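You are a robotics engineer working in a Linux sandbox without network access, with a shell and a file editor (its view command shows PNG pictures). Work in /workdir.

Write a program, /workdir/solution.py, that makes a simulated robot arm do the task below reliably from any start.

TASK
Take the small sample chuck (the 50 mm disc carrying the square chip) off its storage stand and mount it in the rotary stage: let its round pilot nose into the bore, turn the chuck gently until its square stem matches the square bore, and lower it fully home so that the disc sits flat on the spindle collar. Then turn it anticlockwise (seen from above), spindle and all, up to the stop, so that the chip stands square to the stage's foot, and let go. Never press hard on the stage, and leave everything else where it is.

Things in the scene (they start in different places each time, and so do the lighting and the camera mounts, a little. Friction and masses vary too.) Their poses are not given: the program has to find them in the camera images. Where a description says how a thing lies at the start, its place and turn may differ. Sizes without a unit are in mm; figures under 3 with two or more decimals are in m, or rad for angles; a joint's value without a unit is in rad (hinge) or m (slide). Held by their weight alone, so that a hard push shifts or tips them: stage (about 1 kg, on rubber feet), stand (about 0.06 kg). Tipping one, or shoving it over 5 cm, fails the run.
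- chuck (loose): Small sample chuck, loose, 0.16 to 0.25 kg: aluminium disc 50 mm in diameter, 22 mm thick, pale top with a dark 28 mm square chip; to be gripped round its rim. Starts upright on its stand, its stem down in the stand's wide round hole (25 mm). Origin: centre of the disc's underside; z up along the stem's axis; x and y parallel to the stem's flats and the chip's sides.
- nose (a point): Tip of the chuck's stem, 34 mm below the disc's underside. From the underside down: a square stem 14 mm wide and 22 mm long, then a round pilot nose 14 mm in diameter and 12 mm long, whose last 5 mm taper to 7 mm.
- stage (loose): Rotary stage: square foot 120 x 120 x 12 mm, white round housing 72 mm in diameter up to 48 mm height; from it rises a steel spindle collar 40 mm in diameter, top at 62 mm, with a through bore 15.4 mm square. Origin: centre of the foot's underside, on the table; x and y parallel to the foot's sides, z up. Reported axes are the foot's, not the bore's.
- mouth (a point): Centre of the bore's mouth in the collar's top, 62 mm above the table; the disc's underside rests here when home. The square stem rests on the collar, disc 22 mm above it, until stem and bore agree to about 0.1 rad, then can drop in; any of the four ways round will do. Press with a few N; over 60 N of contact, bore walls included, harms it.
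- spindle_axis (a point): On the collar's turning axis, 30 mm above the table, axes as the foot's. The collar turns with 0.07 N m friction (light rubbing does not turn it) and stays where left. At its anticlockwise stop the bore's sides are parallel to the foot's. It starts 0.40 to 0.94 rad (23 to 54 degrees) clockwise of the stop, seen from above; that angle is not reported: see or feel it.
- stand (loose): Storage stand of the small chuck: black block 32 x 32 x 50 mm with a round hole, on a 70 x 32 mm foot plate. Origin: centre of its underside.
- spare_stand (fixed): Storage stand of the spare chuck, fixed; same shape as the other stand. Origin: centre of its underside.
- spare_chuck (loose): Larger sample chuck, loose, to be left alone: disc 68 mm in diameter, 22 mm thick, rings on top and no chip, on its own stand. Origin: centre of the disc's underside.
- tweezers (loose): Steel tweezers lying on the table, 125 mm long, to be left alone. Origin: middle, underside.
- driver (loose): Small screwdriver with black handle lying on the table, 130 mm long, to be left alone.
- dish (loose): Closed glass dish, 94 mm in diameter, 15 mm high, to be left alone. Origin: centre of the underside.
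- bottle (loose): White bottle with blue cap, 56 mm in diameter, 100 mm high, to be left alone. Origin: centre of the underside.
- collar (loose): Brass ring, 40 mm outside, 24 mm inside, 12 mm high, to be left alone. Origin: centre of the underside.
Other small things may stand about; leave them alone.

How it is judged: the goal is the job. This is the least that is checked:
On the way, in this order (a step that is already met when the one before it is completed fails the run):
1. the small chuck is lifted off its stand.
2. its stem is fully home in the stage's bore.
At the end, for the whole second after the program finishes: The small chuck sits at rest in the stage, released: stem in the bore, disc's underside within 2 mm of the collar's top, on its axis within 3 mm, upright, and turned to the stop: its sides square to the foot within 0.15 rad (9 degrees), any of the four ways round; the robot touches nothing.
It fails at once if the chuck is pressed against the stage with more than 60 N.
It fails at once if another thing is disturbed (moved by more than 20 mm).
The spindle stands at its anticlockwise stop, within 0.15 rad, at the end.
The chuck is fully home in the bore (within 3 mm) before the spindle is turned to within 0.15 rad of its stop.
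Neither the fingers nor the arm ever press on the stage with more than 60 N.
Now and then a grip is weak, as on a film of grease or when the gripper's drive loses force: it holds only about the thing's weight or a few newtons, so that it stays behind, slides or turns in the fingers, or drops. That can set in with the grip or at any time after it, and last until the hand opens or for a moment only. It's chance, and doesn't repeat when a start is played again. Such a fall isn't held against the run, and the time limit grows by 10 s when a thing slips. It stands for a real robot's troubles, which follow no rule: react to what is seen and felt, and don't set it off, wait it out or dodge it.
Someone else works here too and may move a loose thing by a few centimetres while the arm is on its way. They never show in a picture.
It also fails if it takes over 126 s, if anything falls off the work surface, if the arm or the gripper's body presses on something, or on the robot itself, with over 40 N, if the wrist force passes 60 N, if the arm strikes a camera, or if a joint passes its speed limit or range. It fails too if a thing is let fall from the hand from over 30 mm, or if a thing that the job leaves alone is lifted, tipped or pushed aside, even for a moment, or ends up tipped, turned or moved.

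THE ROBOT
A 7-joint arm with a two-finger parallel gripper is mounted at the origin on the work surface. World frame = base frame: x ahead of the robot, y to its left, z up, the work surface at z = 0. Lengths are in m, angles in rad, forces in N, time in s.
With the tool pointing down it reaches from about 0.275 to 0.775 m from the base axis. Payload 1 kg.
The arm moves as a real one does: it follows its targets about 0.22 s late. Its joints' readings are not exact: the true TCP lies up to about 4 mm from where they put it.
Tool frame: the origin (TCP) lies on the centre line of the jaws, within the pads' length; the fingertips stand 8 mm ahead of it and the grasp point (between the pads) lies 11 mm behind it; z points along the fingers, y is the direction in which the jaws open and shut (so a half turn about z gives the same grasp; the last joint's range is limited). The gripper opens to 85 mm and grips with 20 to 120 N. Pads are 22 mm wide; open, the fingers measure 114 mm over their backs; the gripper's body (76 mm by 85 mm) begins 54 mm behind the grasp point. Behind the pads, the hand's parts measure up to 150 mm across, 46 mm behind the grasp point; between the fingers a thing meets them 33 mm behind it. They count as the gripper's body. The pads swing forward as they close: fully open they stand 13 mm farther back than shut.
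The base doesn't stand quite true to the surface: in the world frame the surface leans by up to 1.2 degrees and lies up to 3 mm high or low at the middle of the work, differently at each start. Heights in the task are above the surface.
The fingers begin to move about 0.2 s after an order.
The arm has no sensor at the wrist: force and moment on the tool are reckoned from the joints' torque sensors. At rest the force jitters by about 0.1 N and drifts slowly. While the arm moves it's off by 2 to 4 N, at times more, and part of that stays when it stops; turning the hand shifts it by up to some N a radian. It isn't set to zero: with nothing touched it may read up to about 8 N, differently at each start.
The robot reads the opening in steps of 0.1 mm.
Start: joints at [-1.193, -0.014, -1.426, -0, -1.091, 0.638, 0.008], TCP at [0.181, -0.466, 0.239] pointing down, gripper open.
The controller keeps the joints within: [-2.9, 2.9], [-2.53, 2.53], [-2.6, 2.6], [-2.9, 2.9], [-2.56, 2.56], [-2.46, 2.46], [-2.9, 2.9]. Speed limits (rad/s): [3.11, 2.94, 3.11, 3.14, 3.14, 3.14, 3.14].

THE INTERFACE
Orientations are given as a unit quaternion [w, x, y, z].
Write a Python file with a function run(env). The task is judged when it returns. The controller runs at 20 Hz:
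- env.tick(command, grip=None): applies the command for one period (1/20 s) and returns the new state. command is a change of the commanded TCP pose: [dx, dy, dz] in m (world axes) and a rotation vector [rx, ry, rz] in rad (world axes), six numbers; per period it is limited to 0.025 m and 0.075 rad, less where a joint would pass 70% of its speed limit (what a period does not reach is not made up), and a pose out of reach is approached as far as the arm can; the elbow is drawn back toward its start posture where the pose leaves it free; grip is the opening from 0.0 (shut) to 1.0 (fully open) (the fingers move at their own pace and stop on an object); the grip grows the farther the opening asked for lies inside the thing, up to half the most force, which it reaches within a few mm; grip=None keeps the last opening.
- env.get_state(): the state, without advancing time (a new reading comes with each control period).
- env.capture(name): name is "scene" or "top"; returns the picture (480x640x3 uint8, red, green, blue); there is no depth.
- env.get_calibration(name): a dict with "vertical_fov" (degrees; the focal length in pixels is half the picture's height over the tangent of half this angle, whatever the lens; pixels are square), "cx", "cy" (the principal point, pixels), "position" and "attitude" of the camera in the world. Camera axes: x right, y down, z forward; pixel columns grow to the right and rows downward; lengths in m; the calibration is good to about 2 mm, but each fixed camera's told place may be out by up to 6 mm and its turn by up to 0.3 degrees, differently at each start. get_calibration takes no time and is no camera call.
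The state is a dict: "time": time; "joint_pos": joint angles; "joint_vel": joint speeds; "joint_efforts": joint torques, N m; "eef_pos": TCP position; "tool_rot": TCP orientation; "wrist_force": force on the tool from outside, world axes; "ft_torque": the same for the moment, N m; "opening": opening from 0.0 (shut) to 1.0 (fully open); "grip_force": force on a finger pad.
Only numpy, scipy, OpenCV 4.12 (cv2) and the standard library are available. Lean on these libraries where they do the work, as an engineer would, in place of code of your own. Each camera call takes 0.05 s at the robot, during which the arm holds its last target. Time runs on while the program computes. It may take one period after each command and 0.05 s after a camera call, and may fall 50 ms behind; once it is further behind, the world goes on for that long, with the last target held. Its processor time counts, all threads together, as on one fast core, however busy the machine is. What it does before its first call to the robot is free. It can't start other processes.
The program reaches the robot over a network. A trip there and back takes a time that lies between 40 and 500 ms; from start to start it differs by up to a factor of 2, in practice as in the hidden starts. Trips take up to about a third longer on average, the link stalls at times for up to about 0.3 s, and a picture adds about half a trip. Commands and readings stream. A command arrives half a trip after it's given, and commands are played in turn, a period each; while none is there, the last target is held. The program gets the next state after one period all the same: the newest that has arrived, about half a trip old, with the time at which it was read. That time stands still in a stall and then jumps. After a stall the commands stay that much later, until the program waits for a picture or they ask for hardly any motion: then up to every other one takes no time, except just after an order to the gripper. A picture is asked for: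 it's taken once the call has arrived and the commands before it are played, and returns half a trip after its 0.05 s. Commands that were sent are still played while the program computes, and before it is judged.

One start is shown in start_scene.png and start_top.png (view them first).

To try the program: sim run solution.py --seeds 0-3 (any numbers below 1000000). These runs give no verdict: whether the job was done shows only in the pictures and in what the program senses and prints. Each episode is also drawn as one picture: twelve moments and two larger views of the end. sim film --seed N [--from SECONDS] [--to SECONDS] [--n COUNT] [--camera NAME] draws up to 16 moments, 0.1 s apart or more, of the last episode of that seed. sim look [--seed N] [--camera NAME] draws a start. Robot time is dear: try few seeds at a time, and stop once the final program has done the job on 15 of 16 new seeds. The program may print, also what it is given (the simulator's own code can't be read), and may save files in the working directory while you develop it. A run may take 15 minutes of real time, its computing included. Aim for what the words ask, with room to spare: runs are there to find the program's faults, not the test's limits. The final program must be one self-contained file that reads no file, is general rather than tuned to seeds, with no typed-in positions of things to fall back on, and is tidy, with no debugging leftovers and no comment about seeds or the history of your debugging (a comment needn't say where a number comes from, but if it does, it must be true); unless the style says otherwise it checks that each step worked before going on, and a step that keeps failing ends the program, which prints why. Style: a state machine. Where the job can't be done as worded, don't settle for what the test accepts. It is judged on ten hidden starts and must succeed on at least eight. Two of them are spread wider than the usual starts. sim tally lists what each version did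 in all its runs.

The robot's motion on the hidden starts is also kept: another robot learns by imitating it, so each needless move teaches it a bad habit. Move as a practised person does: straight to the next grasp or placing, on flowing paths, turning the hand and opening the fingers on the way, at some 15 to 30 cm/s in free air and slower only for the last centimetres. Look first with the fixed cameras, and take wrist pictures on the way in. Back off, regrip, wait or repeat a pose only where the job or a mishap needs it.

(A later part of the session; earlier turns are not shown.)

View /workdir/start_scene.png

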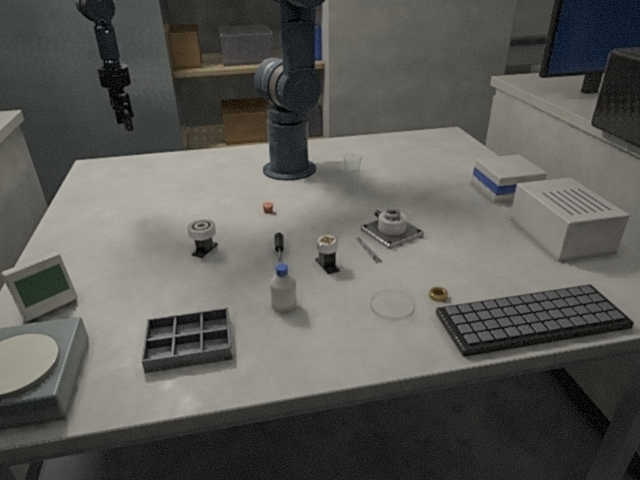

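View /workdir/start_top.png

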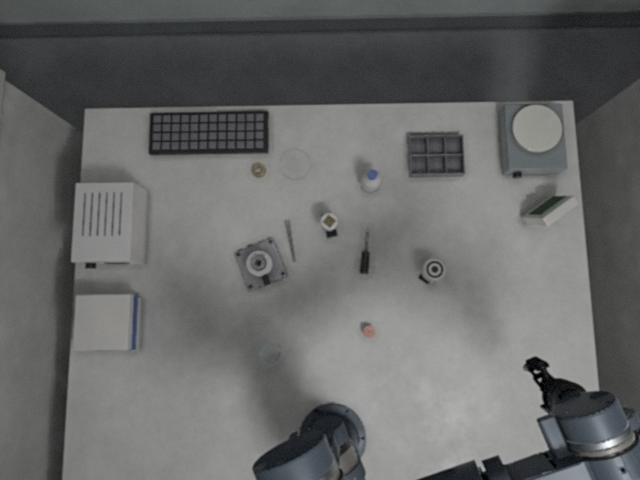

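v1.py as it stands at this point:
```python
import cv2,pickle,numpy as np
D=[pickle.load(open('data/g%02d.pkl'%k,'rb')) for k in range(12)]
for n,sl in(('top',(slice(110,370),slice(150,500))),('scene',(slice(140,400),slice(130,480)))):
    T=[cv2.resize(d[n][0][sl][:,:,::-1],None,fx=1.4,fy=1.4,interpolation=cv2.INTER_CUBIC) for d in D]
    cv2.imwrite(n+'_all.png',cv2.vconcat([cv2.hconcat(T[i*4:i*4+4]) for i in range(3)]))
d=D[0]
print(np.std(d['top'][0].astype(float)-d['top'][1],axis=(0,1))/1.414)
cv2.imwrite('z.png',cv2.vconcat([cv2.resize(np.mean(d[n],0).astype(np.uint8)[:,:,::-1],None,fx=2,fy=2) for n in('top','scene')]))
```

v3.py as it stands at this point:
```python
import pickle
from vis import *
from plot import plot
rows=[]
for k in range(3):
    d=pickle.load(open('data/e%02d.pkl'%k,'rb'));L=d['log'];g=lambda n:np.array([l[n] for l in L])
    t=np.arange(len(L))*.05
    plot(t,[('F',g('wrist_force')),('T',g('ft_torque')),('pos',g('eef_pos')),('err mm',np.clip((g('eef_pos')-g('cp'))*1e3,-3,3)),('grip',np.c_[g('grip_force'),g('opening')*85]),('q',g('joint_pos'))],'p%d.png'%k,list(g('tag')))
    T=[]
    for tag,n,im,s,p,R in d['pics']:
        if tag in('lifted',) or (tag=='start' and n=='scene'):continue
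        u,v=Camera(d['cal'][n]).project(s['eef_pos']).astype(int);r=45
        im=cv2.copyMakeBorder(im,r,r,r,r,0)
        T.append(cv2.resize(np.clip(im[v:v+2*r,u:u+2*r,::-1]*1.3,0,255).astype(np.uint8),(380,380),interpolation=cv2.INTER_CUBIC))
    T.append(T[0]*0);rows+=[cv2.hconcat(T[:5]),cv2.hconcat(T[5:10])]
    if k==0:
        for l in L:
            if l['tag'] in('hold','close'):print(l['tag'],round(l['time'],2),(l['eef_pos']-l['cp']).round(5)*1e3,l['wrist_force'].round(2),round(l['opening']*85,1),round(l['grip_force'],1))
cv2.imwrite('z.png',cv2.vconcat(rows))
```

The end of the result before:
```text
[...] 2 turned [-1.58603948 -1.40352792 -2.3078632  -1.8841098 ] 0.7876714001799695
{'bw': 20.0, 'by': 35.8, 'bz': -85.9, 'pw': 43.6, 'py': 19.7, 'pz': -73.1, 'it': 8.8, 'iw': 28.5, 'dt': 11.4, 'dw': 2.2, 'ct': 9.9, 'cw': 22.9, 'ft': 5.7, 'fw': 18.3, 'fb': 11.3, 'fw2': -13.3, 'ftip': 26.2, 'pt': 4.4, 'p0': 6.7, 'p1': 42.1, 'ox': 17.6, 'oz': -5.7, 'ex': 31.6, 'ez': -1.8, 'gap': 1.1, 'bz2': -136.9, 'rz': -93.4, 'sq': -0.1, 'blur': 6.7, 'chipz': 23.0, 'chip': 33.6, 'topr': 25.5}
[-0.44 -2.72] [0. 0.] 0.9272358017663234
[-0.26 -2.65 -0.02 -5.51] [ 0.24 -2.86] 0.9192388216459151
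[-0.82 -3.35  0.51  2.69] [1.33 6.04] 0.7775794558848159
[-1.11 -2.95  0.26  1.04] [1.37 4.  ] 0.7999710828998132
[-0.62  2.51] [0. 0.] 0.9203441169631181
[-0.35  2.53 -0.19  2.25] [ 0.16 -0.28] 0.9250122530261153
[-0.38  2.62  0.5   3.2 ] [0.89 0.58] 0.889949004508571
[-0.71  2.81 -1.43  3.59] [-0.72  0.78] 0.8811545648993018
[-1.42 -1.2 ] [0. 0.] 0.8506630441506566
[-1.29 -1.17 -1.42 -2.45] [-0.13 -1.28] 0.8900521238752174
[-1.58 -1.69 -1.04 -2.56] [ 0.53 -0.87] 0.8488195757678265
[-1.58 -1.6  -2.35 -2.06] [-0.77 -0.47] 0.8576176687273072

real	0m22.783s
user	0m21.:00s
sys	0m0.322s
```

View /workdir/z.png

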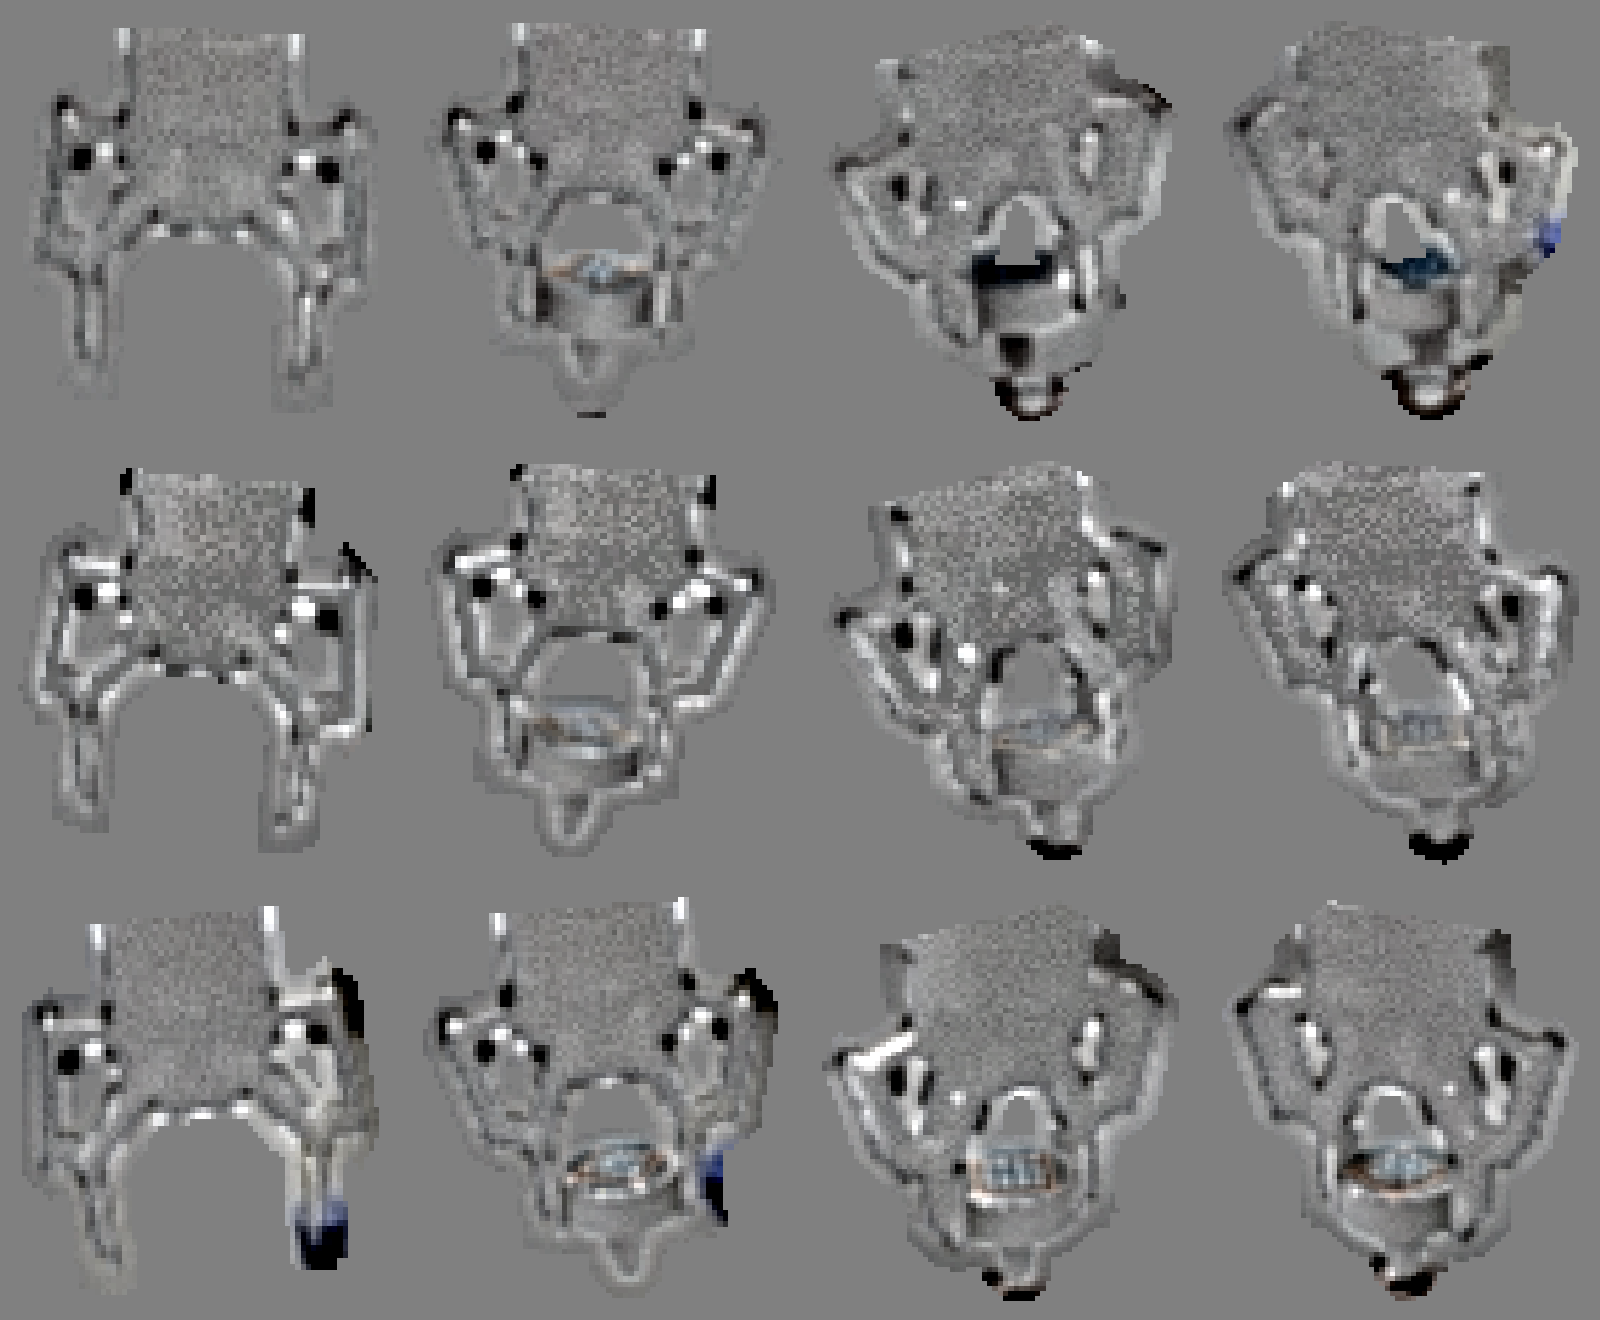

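```bash
cd /workdir; mkdir -p src; cat > src/a_vision.py <<'E'
"""Mount the small sample chuck in the rotary stage and turn it to the stop.

The parts and the hand are found by fitting drawn models to the two cameras' pictures. A Kalman
filter joins these sightings with the errors of the cameras, the arm and the table. A state machine
(class Job) does the work, and feels its way through the last millimetres and the last degrees.
"""
from collections import deque
from dataclasses import dataclass

import cv2
import numpy as np
from scipy.spatial.transform import Rotation

cv2.setNumThreads(1)

MM = 1e-3
DT = 0.05
QUARTER = np.pi / 2
UP = np.array([0.0, 0.0, 1.0])
DOWNWARD = np.diag([1.0, -1.0, -1.0])

STAND_TOP = 50 * MM
MOUTH = 62 * MM
DISC = 22 * MM
SHOULDER = 22 * MM      # height of the disc over the collar while the square stem rests on it
NOSE = 34 * MM          # the same while the nose's tip rests on it
PLAY = 0.10             # the stem turns this far in the bore, either way


# ---------------------------------------------------------------- geometry

def from_quat(q):
    return Rotation.from_quat([q[1], q[2], q[3], q[0]]).as_matrix()


def turn(rotvec):
    return cv2.Rodrigues(np.asarray(rotvec, float))[0]


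def rotvec_of(rot):
    return Rotation.from_matrix(rot).as_rotvec()


def rot_z(angle):
    return turn(angle * UP)


def heading(vector):
    return np.arctan2(vector[1], vector[0])


def wrap(angle, period=QUARTER):
    return (angle + period / 2) % period - period / 2


def cap(vector, limit):
    return vector * min(1.0, limit / (np.linalg.norm(vector) + 1e-12))


class Camera:
    def __init__(self, focal, centre, pos, rot):
        self.focal, self.centre, self.pos, self.rot = focal, centre, pos, rot

    @classmethod
    def from_calibration(cls, cal):
        return cls(240 / np.tan(np.radians(cal["vertical_fov"]) / 2), np.array([cal["cx"], cal["cy"]]),
                   np.array(cal["position"], float), from_quat(cal["attitude"]))

    def project(self, points):
        q = (points - self.pos) @ self.rot
        return self.centre + self.focal * q[..., :2] / q[..., 2:]

    def at_height(self, pixels, z):
        xy = (pixels - self.centre) / self.focal
        ray = np.concatenate([xy, np.ones_like(xy[..., :1])], -1) @ self.rot.T
        return self.pos + ray * (z - self.pos[2]) / ray[..., 2:]


# ---------------------------------------------------------------- models
# A shape is the convex hull of its points (sizes in mm); a layer is a list of shapes of one colour.

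def disc(radius, *heights, n=16):
    angles = np.arange(n) * 2 * np.pi / n
    r = radius * 2 / (1 + np.cos(np.pi / n))
    return MM * np.array([[r * np.cos(a), r * np.sin(a), z] for z in heights for a in angles])


def box(x, y, *heights):
    return MM * np.array([[i * x / 2, j * y / 2, z] for z in heights for i in (-1, 1) for j in (-1, 1)])


def link(a, b, thickness, width):
    along = (b - a) / np.linalg.norm(b - a) * thickness / 2
    across = np.array([along[1], -along[0]])
    outline = [a + across, a - across, b + across, b - across, a - along, b + along]
    return MM * np.array([[x, y, z] for x in (-width / 2, width / 2) for y, z in outline])


SCREWS = box(100, 100, 13)
KNOB = disc(8, -60, -34, n=8)[:, ::-1] + 38 * MM * UP
STAGE = [[box(120, 120, 1, 12)], [box(119, 119, 12)], [s + disc(4.3, -1, 1, n=8) for s in SCREWS], [KNOB],
         [disc(36, 12, 48)], [disc(35.5, 48)], [disc(20, 48, 62)], [disc(19, 62)]]
BORE = box(15.4, 15.4, 62)
STAND = [[box(70, 32, -50, -46), box(32, 32, -50, 0)]]
STEM = [[box(14, 14, 0, -22), np.vstack([disc(7, -22, -29, n=8), disc(3.5, -34, n=8)])]]
HEAD = [[disc(25, 0, 22)], [disc(24.5, 22)], [box(28, 28, 22.5)], [box(22, 22, 23)]]


def hand_shapes(opening):
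    """The gripper in the tool frame: its body, and one finger's linkage, tip and pad."""
    half = 42.5 * opening + 1
    swing = np.arcsin((half - 6) / 57)
    root = np.array([13.2, -93.4])
    knuckle = root + 57 * np.array([np.sin(swing), np.cos(swing)])
    heel = knuckle + [17.6, -5.7]
    drive = root + [17.4, -6]
    elbow = drive + rot_z(0.695 - swing)[:2, :2] @ [31.6, -1.8]
    body = [disc(37.5, -170, -137, n=12), box(20, 72, -140, -86), box(44, 39, -100, -73)]
    linkage = [link(root, knuckle, 8.8, 28.5), link(drive, elbow, 11.4, 4), link(elbow, heel, 10, 23)]
    tip = [link(knuckle, heel, 5.7, 18), box(14, 6.3, 0, 36) + MM * np.array([0, half + 8.2, knuckle[1]])]
    pad = [box(22, 4.4, 6.7, 42) + MM * np.array([0, half + 2.2, knuckle[1]])]
    return body, linkage, tip, pad


def draw(cam, layers, pos, rot, shift=0.0):
    return [[cam.project(pos + shape @ rot.T) + shift for shape in layer] for layer in layers]


def draw_hand(cam, pos, rot, opening, shift=0.0):
    """The hand's layers behind a held thing, and those in front of it."""
    body, linkage, tip, pad = hand_shapes(opening)
    side = np.array([1, np.copysign(1, (cam.pos - pos) @ rot[:, 1]), 1])
    near = lambda shapes: [s * side for s in shapes]
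    far = lambda shapes: [s * side * [1, -1, 1] for s in shapes]
    layers = draw(cam, [far(linkage + tip) + near(linkage) + body, far(pad), near(pad), near(tip)], pos, rot, shift)
    return layers[:2], layers[2:]


def shifted(layers, shift):
    return [[shape + shift for shape in layer] for layer in layers]


# ---------------------------------------------------------------- fitting models to pictures

BRIGHTNESS_AND_HUE = np.array([[1 / 3, 1 / 3, 1 / 3], [1.0, 0.0, -1.0], [-0.5, 1.0, -0.5]]).T


class Patch:
    """The part of a picture round some shapes, to be explained as layers of unknown flat colours."""

    def __init__(self, image, shapes, margin, blur, backdrop=None):
        outline = np.vstack(shapes)
        self.corner = np.clip(np.floor(outline.min(0) - margin - 3), 0, [630, 470]).astype(int)
        end = np.clip(np.ceil(outline.max(0) + margin + 4), self.corner + 8, [640, 480]).astype(int)
        window = np.s_[self.corner[1]:end[1], self.corner[0]:end[0]]
        self.size, self.blur, self.covers = end - self.corner, blur, {}
        self.used = self.cover(shapes, margin).ravel() > 0.5
        self.colours = image[window].reshape(-1, 3)[self.used] @ BRIGHTNESS_AND_HUE
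        ground = np.indices(self.size[::-1]).reshape(2, -1).T[self.used] / 20
        if backdrop is not None:
            behind = cv2.GaussianBlur(backdrop[window].astype(np.float32), (0, 0), 0.5)
            ground = np.hstack([ground, behind.reshape(-1, 3)[self.used] @ BRIGHTNESS_AND_HUE / 50])
        self.ground = ground - ground.mean(0)
        self.weight = np.ones((len(ground), 1))

    def cover(self, shapes, margin=0.0):
        """The share of each pixel that the shapes cover."""
        key = (margin, b"".join(s.tobytes() for s in shapes))
        if key not in self.covers:
            cover = np.zeros(self.size[::-1], np.float32)
            for shape in shapes:
                hull = cv2.convexHull((shape - self.corner).astype(np.float32))[:, 0]
                u0, v0 = np.clip(hull.min(0) - margin - 1, 0, self.size).astype(int)
                u1, v1 = np.clip(hull.max(0) + margin + 2, 0, self.size).astype(int)
                edge = np.concatenate([hull[1:], hull[:1]]) - hull
                edge /= np.hypot(*edge.T)[:, None] + 1e-9
                across = edge[:, 1:] * (np.arange(u0, u1, dtype=np.float32) - hull[:, :1])
                down = edge[:, :1] * (np.arange(v0, v1, dtype=np.float32) - hull[:, 1:])
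                outside = (across[:, None] - down[:, :, None]).max(0) - margin
                cover[v0:v1, u0:u1] += np.clip(0.5 - outside, 0, 1)
            self.covers[key] = np.minimum(cover, 1)
        return self.covers[key]

    def misfit(self, layers):
        """What is left of the picture after painting the layers in their best colours (self.paint)."""
        free, planes = 1.0, []
        for layer in reversed(layers):
            planes.append(self.cover(layer) * free)
            free = free - planes[-1]
        basis = cv2.GaussianBlur(cv2.merge([free] + planes[::-1]), (5, 5), self.blur)
        basis = basis.reshape(len(self.used), -1)[self.used]
        basis = np.hstack([basis, basis[:, :1] * self.ground])
        weighted = (basis * self.weight).T
        self.paint = np.linalg.solve(weighted @ basis + 1e-3 * np.eye(len(weighted)), weighted @ self.colours)
        return self.colours - basis @ self.paint

    def best(self, model, guesses):
        return min(guesses, key=lambda p: np.abs(self.misfit(model(np.array(p)))).sum())

    def fit(self, model, start, steps, rounds=8):
        """Robust Gauss-Newton: the model's parameters, and the share of the variance they explain."""
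        p, steps = np.array(start, float), np.array(steps)
        for _ in range(rounds):
            rest, root = self.misfit(model(p)), np.sqrt(self.weight)
            slope = np.stack([((self.misfit(model(p + d)) - rest) * root).ravel() for d in np.diag(steps)], 1)
            move = np.linalg.solve(slope.T @ slope + np.eye(len(p)), -slope.T @ (rest * root).ravel())
            p += steps * np.clip(move, -8, 8)
            size = (rest ** 2).sum(1, keepdims=True)
            self.weight = 1 / (1 + size / (4 * np.median(size) + 30))
            if np.abs(move).max() < 0.2:
                break
        return p, 1 - (self.misfit(model(p)) ** 2).mean() / self.colours.var(0).mean()


@dataclass
class Sighting:
    pixel: np.ndarray       # where the thing's reference point lies in the picture
    quality: float
    angle: float = 0.0


def sample(image, pixels):
    points = pixels.reshape(-1, 1, 2).astype(np.float32)
    parts = [cv2.remap(image, part, None, cv2.INTER_LINEAR, borderMode=cv2.BORDER_REPLICATE)
             for part in np.array_split(points, len(points) // 30000 + 1)]
    return np.concatenate(parts).reshape(pixels.shape[:-1])


class View:
    """One picture, with the best known pose of its camera."""

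    def __init__(self, image, cam, blur, backdrop=None):
        self.image, self.cam, self.blur, self.backdrop = image, cam, blur, backdrop
        self.grey = image.astype(np.float32) @ np.full(3, 1 / 3, np.float32)

    def patch(self, shapes, margin, backdrop=False):
        return Patch(self.image, shapes, margin, self.blur, self.backdrop if backdrop else None)

    def dark_spots(self, size):
        log = np.log(self.grey + 20)
        return cv2.GaussianBlur(log, (0, 0), 2 * size) - cv2.GaussianBlur(log, (0, 0), size)

    def yellow_spots(self):
        yellow = self.image.astype(np.float32) @ np.float32([-0.4, 1.4, -1]) / (self.grey + 30)
        yellow += self.image.astype(np.float32) @ np.float32([1, 0, -1]) / (self.grey + 30) * 0.5
        return cv2.GaussianBlur(yellow, (0, 0), 1.8) - cv2.blur(yellow, (25, 25))

    def peaks(self, score, z, count, near=None, within=0.1):
        """The score's highest peaks as points at height z: within the arm's reach, or near a point."""
        v, u = np.nonzero((score == cv2.dilate(score, np.ones((5, 5)))) & (score > 0))
        order = np.argsort(-score[v, u])
        points = self.cam.at_height(np.stack([u, v], 1)[order], z)
        if near is not None:
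            return points[np.hypot(*(points - near).T[:2]) < within][:count]
        reach = np.hypot(*points.T[:2])
        return points[(reach > 0.24) & (reach < 0.8) & (points[:, 0] > 0)][:count]

    def square(self, centre, side, radius):
        """Fit a level square on a plain disc."""
        at = lambda p: [[self.cam.project(centre + box(side, side, 0) @ rot_z(p[2]).T) + p[:2]]]
        p = np.zeros(3)
        for _ in range(2):
            patch = self.patch([self.cam.project(centre + disc(radius, 0)) + p[:2]], 0)
            p = patch.best(at, [[p[0], p[1], a] for a in np.arange(4) * QUARTER / 4])
            p, quality = patch.fit(at, p, [0.1, 0.1, 0.02], 5)
        return Sighting(self.cam.project(centre) + p[:2], quality, p[2]), patch.paint

    def chip_from_above(self, z):
        """The chip: a dark, yellowish square on a pale disc."""
        found = []
        for point in self.peaks(self.yellow_spots(), z, 5):
            seen, (pale, dark, *_) = self.square(point, 28, 22)
            if dark[0] < 0.9 * pale[0] and dark[1] > pale[1] + 3 and seen.quality > 0.7:
                found.append(seen)
        return max(found, key=lambda s: s.quality, default=None)

    def stage_from_above(self, z):
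        """The stage's place and turn, roughly: a dark bore in a pale housing, four screws and a knob."""
        mouths = self.peaks(self.dark_spots(1.8), z, 150)
        around = lambda shape: sample(self.grey, self.cam.project(mouths[:, None] + shape))
        core = sample(self.grey, self.cam.project(mouths))
        mouths = mouths[(np.percentile(around(disc(31, -14)), 25, axis=1) > 1.1 * core)
                        & (np.percentile(around(disc(15, 0)), 10, axis=1) > 1.05 * core)]
        if not len(mouths):
            return None
        mouth, yaw, score = self.match_screws(mouths, np.arange(0, QUARTER, 0.04), [1, 1, 0, 0])
        knob = lambda a: sample(self.grey, self.cam.project(mouth - MOUTH * UP + rot_z(a) @ KNOB.mean(0)))
        return (mouth, min(yaw + np.arange(4) * QUARTER, key=knob)) if score > 0.08 else None

    def match_screws(self, mouths, yaws, weights):
        """The place and turn that put the screws on dark spots, weighted from faintest to darkest."""
        spots = self.dark_spots(1.0)
        spots = (spots + cv2.dilate(spots, np.ones((3, 3)))) / 2
        screws = np.array([(SCREWS - MOUTH * UP) @ rot_z(a).T for a in yaws])
        dark = np.minimum(sample(spots, self.cam.project(mouths[:, None, None] + screws)), 0.2)
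        score = np.sort(dark, -1) @ weights
        i, j = np.unravel_index(score.argmax(), score.shape)
        return mouths[i], yaws[j], score[i, j]

    def stage(self, mouth, lean, yaw, spindle, front=()):
        """Fit the stage; the sighting is of its mouth and its foot's turn."""
        foot = mouth - MOUTH * lean[:, 2]
        layers = STAGE + [[BORE @ rot_z(spindle).T]]
        at = lambda p: draw(self.cam, layers, foot, lean @ rot_z(p[2]), p[:2]) + list(front)
        p = np.array([0, 0, yaw])
        patch = self.patch(sum(at(p)[:len(layers)], []), 2.5)
        p, quality = patch.fit(at, p, [0.1, 0.1, 0.005])
        return Sighting(self.cam.project(mouth) + p[:2], quality, p[2])

    def hand(self, pos, rot, opening, search):
        """Fit the hand's silhouette; the sighting is of the TCP."""
        layers = sum(draw_hand(self.cam, pos, rot, opening), [])
        at = lambda p: shifted(layers, p)
        outline = layers[0][:-3] + layers[0][-2:] + layers[-1]
        if opening < 0.7:
            outline = [self.cam.project(pos + box(20, 140, -105, -48) @ rot.T)]
        patch = self.patch(outline, 2 + search, backdrop=True)
        steps = np.arange(-search, search + 1, 2.0)
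        p, quality = patch.fit(at, patch.best(at, [[u, v] for u in steps for v in steps]), [0.1, 0.1])
        return Sighting(self.cam.project(pos) + p, quality)

    def standing_chuck(self, pos, rot, support=STAND):
        """Fit the chuck on its stand; the sighting is of its origin and its turn from `rot`."""
        def at(p):
            return (draw(self.cam, support, pos, rot_z(p[3]), p[:2] + [p[4], 0])
                    + draw(self.cam, HEAD, pos, rot @ rot_z(p[2]), p[:2]))
        patch = self.patch([self.cam.project(pos + disc(26, 0, 22)), self.cam.project(pos + disc(22, -22, 0))], 2.5)
        p = patch.best(at, [[u, v, 0, 0, 0] for u in (-1, 0, 1) for v in (-1, 0, 1)])
        p = patch.best(at, [[p[0], p[1], 0, a, 0] for a in np.arange(-0.8, 0.9, 0.4)])
        p = patch.best(at, [[p[0], p[1], a, p[3], 0] for a in np.arange(-2, 2) * QUARTER / 4])
        p, quality = patch.fit(at, p, [0.1, 0.1, 0.03, 0.04, 0.1])
        return Sighting(self.cam.project(pos) + p[:2], quality, wrap(p[2])), patch.paint

    def held_chuck(self, pos, rot, hand, hinge):
        """Fit the chuck between the hand's layers: its origin, and its turn about its axis."""
        def at(p):
            return hand[0] + draw(self.cam, STEM + HEAD, pos, turn(hinge * p[3]) @ rot @ rot_z(p[2]), p[:2]) + hand[1]
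        shapes = sum(draw(self.cam, STEM + HEAD[:1], pos, rot), [])
        patch = self.patch(shapes, 5, backdrop=True)
        p = patch.best(at, [[u, v, 0, 0] for u in (-1.5, 0, 1.5) for v in np.arange(-4.5, 7, 1.5)])
        patch = self.patch([s + p[:2] for s in shapes], 2.5, backdrop=True)
        p, quality = patch.fit(at, p, [0.1, 0.1, 0.03, 0.01])
        return Sighting(self.cam.project(pos) + p[:2], quality, wrap(p[2])), p[3], patch
E
cat > t1.py <<'E'
import pickle,time,sys
exec(open('src/a_vision.py').read())
np.set_printoptions(precision=2,suppress=True,linewidth=200)
I=np.eye(3)
def start(top,sc,ct,cs):
    t=time.time()
    T=View(top,ct,.9);S=View(sc,cs,.7)
    c=T.chip_from_above(.0725);m,y=T.stage_from_above(.062)
    b,_=T.square(m,15.4,15);st=T.stage(ct.at_height(b.pixel,.062),I,y,b.angle-y)
    m=ct.at_height(st.pixel,.062);cp=ct.at_height(c.pixel,.0725)-.0225*UP
    t1=time.time()
    g=np.mgrid[-24:25:3,-16:17:2].reshape(2,-1).T*MM
    m2,y2,s=S.match_screws(m+np.c_[g,g[:,0]*0],np.array([st.angle]),[.5,1,1,1])
    ss=S.stage(m2,I,y2,b.angle-st.angle)
    k=S.peaks(S.yellow_spots(),.0725,3,cp,.04)[0]-.0225*UP
    sk,pa=S.standing_chuck(k,rot_z(c.angle))
    print('top bore-stage',b.pixel-st.pixel,'q %.2f %.2f| scene stage'%(c.quality,st.quality),ss.pixel-cs.project(m),ss.pixel-cs.project(m2),'q %.2f s %.2f dyaw %.3f | chuck'%(ss.quality,s,ss.angle-st.angle),sk.pixel-cs.project(cp),sk.pixel-cs.project(k),'q %.2f %.3f'%(sk.quality,sk.angle),'t %.2f %.2f'%(t1-t,time.time()-t1))
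    return m,m2,st,b,c,cp,k
for k in range(12):
    d=pickle.load(open('data/g%02d.pkl'%k,'rb'))
    for i in range(2):start(d['top'][i],d['scene'][i],Camera.from_calibration(d['top_cal']),Camera.from_calibration(d['scene_cal']))
TT=[]
for k in range(3):
    d=pickle.load(open('data/e%02d.pkl'%k,'rb'));ct,cs=[Camera.from_calibration(d['cal'][n]) for n in('top','scene')]
    bg=d['pics'][0][2];m,m2,st,b,c,cp,kk=start(d['pics'][1][2],bg,ct,cs)
    for tag,nm,im,s,p,R in d['pics']:
        if nm=='scene' and tag in('hover','lifted','over','turned'):
            R=from_quat(s['tool_rot']);y=heading(R[:,0]);V=View(im,cs,.7,bg);p=s['eef_pos'];t=time.time()
            h=V.hand(p,R,s['opening'],4);sh=h.pixel-cs.project(p);print(tag,'hand',sh,'%.2f t %.2f'%(h.quality,time.time()-t),end=' ');t=time.time()
            if tag=='hover':
                y0=y;sk,_=V.standing_chuck(kk,rot_z(c.angle));print('chuck',sk.pixel-cs.project(cp),sk.quality,sk.angle,time.time()-t)
            else:
                o=cs.at_height(cs.project(p-.004*UP)+sh,p[2]-.004)
                sk,tilt,pa=V.held_chuck(o,rot_z(c.angle+y-y0),draw_hand(cs,p,R,s['opening'],sh),R[:,1]);print('held',sk.pixel-cs.project(o),'q %.2f ang %.3f tilt %.3f t %.2f'%(sk.quality,sk.angle,tilt,time.time()-t),end=' ')
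                ss=V.stage(m2,I,st.angle,b.angle-st.angle);print('stage',ss.pixel-cs.project(m),'%.2f'%ss.quality)
E
OMP_NUM_THREADS=1 python3 t1.py
```

```text
top bore-stage [-0.12  0.32] q 0.96 0.62| scene stage [1.35 2.34] [1.38 0.97] q 0.67 s 0.70 dyaw -0.007 | chuck [0.69 1.74] [-0.72  0.39] q 0.93 -0.038 t 0.09 0.07
top bore-stage [-0.03  0.32] q 0.96 0.62| scene stage [1.37 2.34] [0.53 1.07] q 0.68 s 0.70 dyaw -0.006 | chuck [0.71 1.75] [-0.71  0.41] q 0.93 -0.048 t 0.07 0.06
top bore-stage [-0.04 -0.17] q 0.95 0.61| scene stage [-1.   -3.88] [ 0.4  -0.23] q 0.43 s 0.67 dyaw 0.004 | chuck [-0.9  -5.59] [-0.19  1.01] q 0.93 0.007 t 0.08 0.06
top bore-stage [-0.03 -0.16] q 0.95 0.61| scene stage [-1.02 -3.81] [ 0.28 -0.78] q 0.41 s 0.67 dyaw 0.006 | chuck [-0.86 -5.57] [-0.16  1.03] q 0.93 -0.004 t 0.08 0.06
top bore-stage [ 0.09 -0.06] q 0.94 0.46| scene stage [ 0.46 -0.79] [0.49 0.85] q 0.64 s 0.70 dyaw 0.005 | chuck [1.3  1.04] [0.   0.29] q 0.93 0.019 t 0.07 0.05
top bore-stage [ 0.06 -0.1 ] q 0.94 0.46| scene stage [ 0.39 -0.78] [1.15 0.78] q 0.63 s 0.70 dyaw 0.005 | chuck [1.3  1.05] [0.01 0.3 ] q 0.93 0.050 t 0.07 0.06
top bore-stage [ 0.13 -0.22] q 0.92 0.63| scene stage [-4.56  2.81] [1.46 0.95] q 0.71 s 0.70 dyaw 0.009 | chuck [-2.8   1.65] [ 0.35 -0.08] q 0.97 0.103 t 0.07 0.07
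top bore-stage [ 0.15 -0.17] q 0.92 0.64| scene stage [-4.59  2.66] [0.55 1.49] q 0.73 s 0.70 dyaw 0.012 | chuck [-2.78  1.64] [ 0.36 -0.08] q 0.97 0.108 t 0.08 0.06
top bore-stage [-0.35 -0.28] q 0.92 0.48| scene stage [-1.42 -1.51] [-0.91  0.58] q 0.69 s 0.66 dyaw -0.021 | chuck [-1.22  0.24] [ 0.09 -0.22] q 0.92 0.038 t 0.08 0.06
top bore-stage [-0.36 -0.28] q 0.93 0.48| scene stage [-1.42 -1.5 ] [-0.91  0.59] q 0.69 s 0.65 dyaw -0.021 | chuck [-1.28  0.25] [ 0.05 -0.2 ] q 0.92 0.018 t 0.08 0.06
top bore-stage [-0.05 -0.29] q 0.96 0.69| scene stage [ 0.14 -1.25] [0.27 1.75] q 0.72 s 0.70 dyaw 0.015 | chuck [-0.39 -2.79] [0.23 0.97] q 0.91 -0.074 t 0.08 0.07
top bore-stage [-0.03 -0.3 ] q 0.96 0.68| scene stage [ 0.12 -1.26] [0.25 1.74] q 0.72 s 0.70 dyaw 0.014 | chuck [-0.44 -2.78] [ 0.18 -0.03] q 0.91 -0.099 t 0.08 0.07
top bore-stage [-0.17  0.06] q 0.96 0.55| scene stage [ 0.69 -0.02] [-0.24  1.88] q 0.54 s 0.59 dyaw 0.007 | chuck [0.87 0.23] [-0.03  0.84] q 0.90 -0.018 t 0.07 0.06
top bore-stage [-0.15  0.03] q 0.95 0.55| scene stage [ 0.73 -0.03] [-0.62  1.32] q 0.54 s 0.59 dyaw 0.005 | chuck [0.78 0.2 ] [-0.12  0.83] q 0.90 -0.011 t 0.07 0.06
top bore-stage [-0.26  0.24] q 0.94 0.61| scene stage [ 1.9  -0.06] [1.02 0.06] q 0.76 s 0.63 dyaw 0.007 | chuck [ 1.73 -2.37] [-0.36  0.42] q 0.79 0.015 t 0.08 0.05
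top bore-stage [-0.26  0.16] q 0.94 0.61| scene stage [ 1.91 -0.14] [1.93 0.53] q 0.76 s 0.63 dyaw 0.007 | chuck [ 1.73 -2.33] [-0.37  0.44] q 0.79 0.016 t 0.07 0.06
top bore-stage [-0.21 -0.13] q 0.91 0.63| scene stage [-0.28 -1.47] [-0.22 -0.84] q 0.57 s 0.69 dyaw 0.005 | chuck [-0.63 -1.96] [0.09 0.62] q 0.52 0.056 t 0.07 0.06
top bore-stage [-0.19 -0.11] q 0.91 0.62| scene stage [-0.27 -1.48] [-0.21 -0.85] q 0.58 s 0.69 dyaw 0.006 | chuck [-0.69 -1.96] [0.05 0.62] q 0.52 0.049 t 0.07 0.06
top bore-stage [0.03 0.01] q 0.93 0.61| scene stage [1.69 2.98] [-0.67  0.38] q 0.67 s 0.69 dyaw 0.002 | chuck [1.72 2.07] [0.12 0.69] q 0.93 0.009 t 0.08 0.05
top bore-stage [ 0. -0.] q 0.94 0.62| scene stage [1.68 3.  ] [-0.68  0.4 ] q 0.67 s 0.69 dyaw 0.003 | chuck [1.77 2.08] [0.17 0.7 ] q 0.93 0.029 t 0.08 0.05
top bore-stage [-0.01 -0.29] q 0.94 0.57| scene stage [2.1  1.55] [0.29 1.09] q 0.67 s 0.70 dyaw 0.006 | chuck [2.39 0.22] [0.14 0.47] q 0.78 -0.000 t 0.07 0.06
top bore-stage [-0.02 -0.27] q 0.94 0.57| scene stage [2.04 1.34] [0.13 0.23] q 0.66 s 0.70 dyaw 0.004 | chuck [2.4  0.23] [0.14 0.49] q 0.78 -0.002 t 0.07 0.04
top bore-stage [-0.07  0.08] q 0.94 0.80| scene stage [-0.93  2.69] [0.96 0.55] q 0.68 s 0.59 dyaw 0.006 | chuck [12.83  2.62] [0.2  1.68] q 0.62 0.749 t 0.08 0.05
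top bore-stage [-0.01  0.07] q 0.94 0.80| scene stage [-0.86  2.71] [1.03 0.58] q 0.68 s 0.60 dyaw 0.007 | chuck [12.8   2.69] [0.16 1.75] q 0.62 0.664 t 0.08 0.05
top bore-stage [-0.03 -0.16] q 0.95 0.61| scene stage [-1.01 -3.81] [ 0.29 -0.77] q 0.40 s 0.68 dyaw 0.005 | chuck [-0.89 -5.59] [-0.18 -0.01] q 0.93 -0.008 t 0.07 0.07
hover hand [-0.38 -2.68] 0.95 t 0.05 chuck [-0.88 -5.58] 0.9234105084276134 -0.028484802226148354 0.024925947189331055
lifted hand [-0.24 -2.6 ] 0.92 t 0.04 held [ 0.35 -2.71] q 0.77 ang 0.090 tilt 0.022 t 0.03 stage [-0.9  -3.69] 0.48
over hand [-0.81 -3.22] 0.84 t 0.05 held [-1.63 -2.11] q 0.88 ang 0.129 tilt 0.072 t 0.04 stage [-1.05 -3.83] 0.39
turned hand [-1.09 -2.94] 0.89 t 0.04 held [ 1.57 -2.44] q 0.85 ang -0.088 tilt 0.032 t 0.03 stage [-0.99 -3.83] 0.37
top bore-stage [ 0.15 -0.17] q 0.92 0.64| scene stage [-4.56  2.63] [0.57 1.46] q 0.72 s 0.70 dyaw 0.011 | chuck [-2.78  1.64] [ 0.36 -0.08] q 0.97 0.111 t 0.07 0.06
hover hand [-0.53  2.39] 0.93 t 0.05 chuck [-2.81  1.64] 0.965434533703728 0.09774086214882693 0.024651527404785156
lifted hand [-0.28  2.45] 0.94 t 0.04 held [ 0.14 -0.29] q 0.91 ang -0.115 tilt -0.018 t 0.03 stage [-4.42  2.79] 0.76
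over hand [-0.33  2.62] 0.94 t 0.05 held [0.73 0.33] q 0.89 ang 0.187 tilt 0.065 t 0.04 stage [-4.47  2.43] 0.70
turned hand [-0.65  3.04] 0.94 t 0.05 held [-1.03  0.28] q 0.91 ang 0.082 tilt 0.054 t 0.03 stage [-4.58  2.33] 0.70
top bore-stage [-0.03 -0.3 ] q 0.96 0.68| scene stage [ 0.12 -1.25] [0.25 1.75] q 0.72 s 0.70 dyaw 0.014 | chuck [-0.38 -2.8 ] [0.24 0.97] q 0.91 -0.067 t 0.09 0.06
hover hand [-1.44 -1.31] 0.93 t 0.05 chuck [-0.42 -2.71] 0.8942024218178577 -0.06179940004541218 0.02580428123474121
lifted hand [-1.35 -1.25] 0.93 t 0.04 held [-0.18 -1.73] q 0.87 ang -0.013 tilt -0.075 t 0.03 stage [ 0.04 -1.29] 0.70
over hand [-1.68 -1.75] 0.86 t 0.05 held [ 0.87 -1.18] q 0.85 ang 0.029 tilt -0.036 t 0.03 stage [ 0.11 -1.16] 0.61
turned hand [-1.65 -1.65] 0.92 t 0.05 held [-0.52 -0.74] q 0.80 ang 0.042 tilt -0.004 t 0.03 stage [ 0.13 -1.14] 0.60
```

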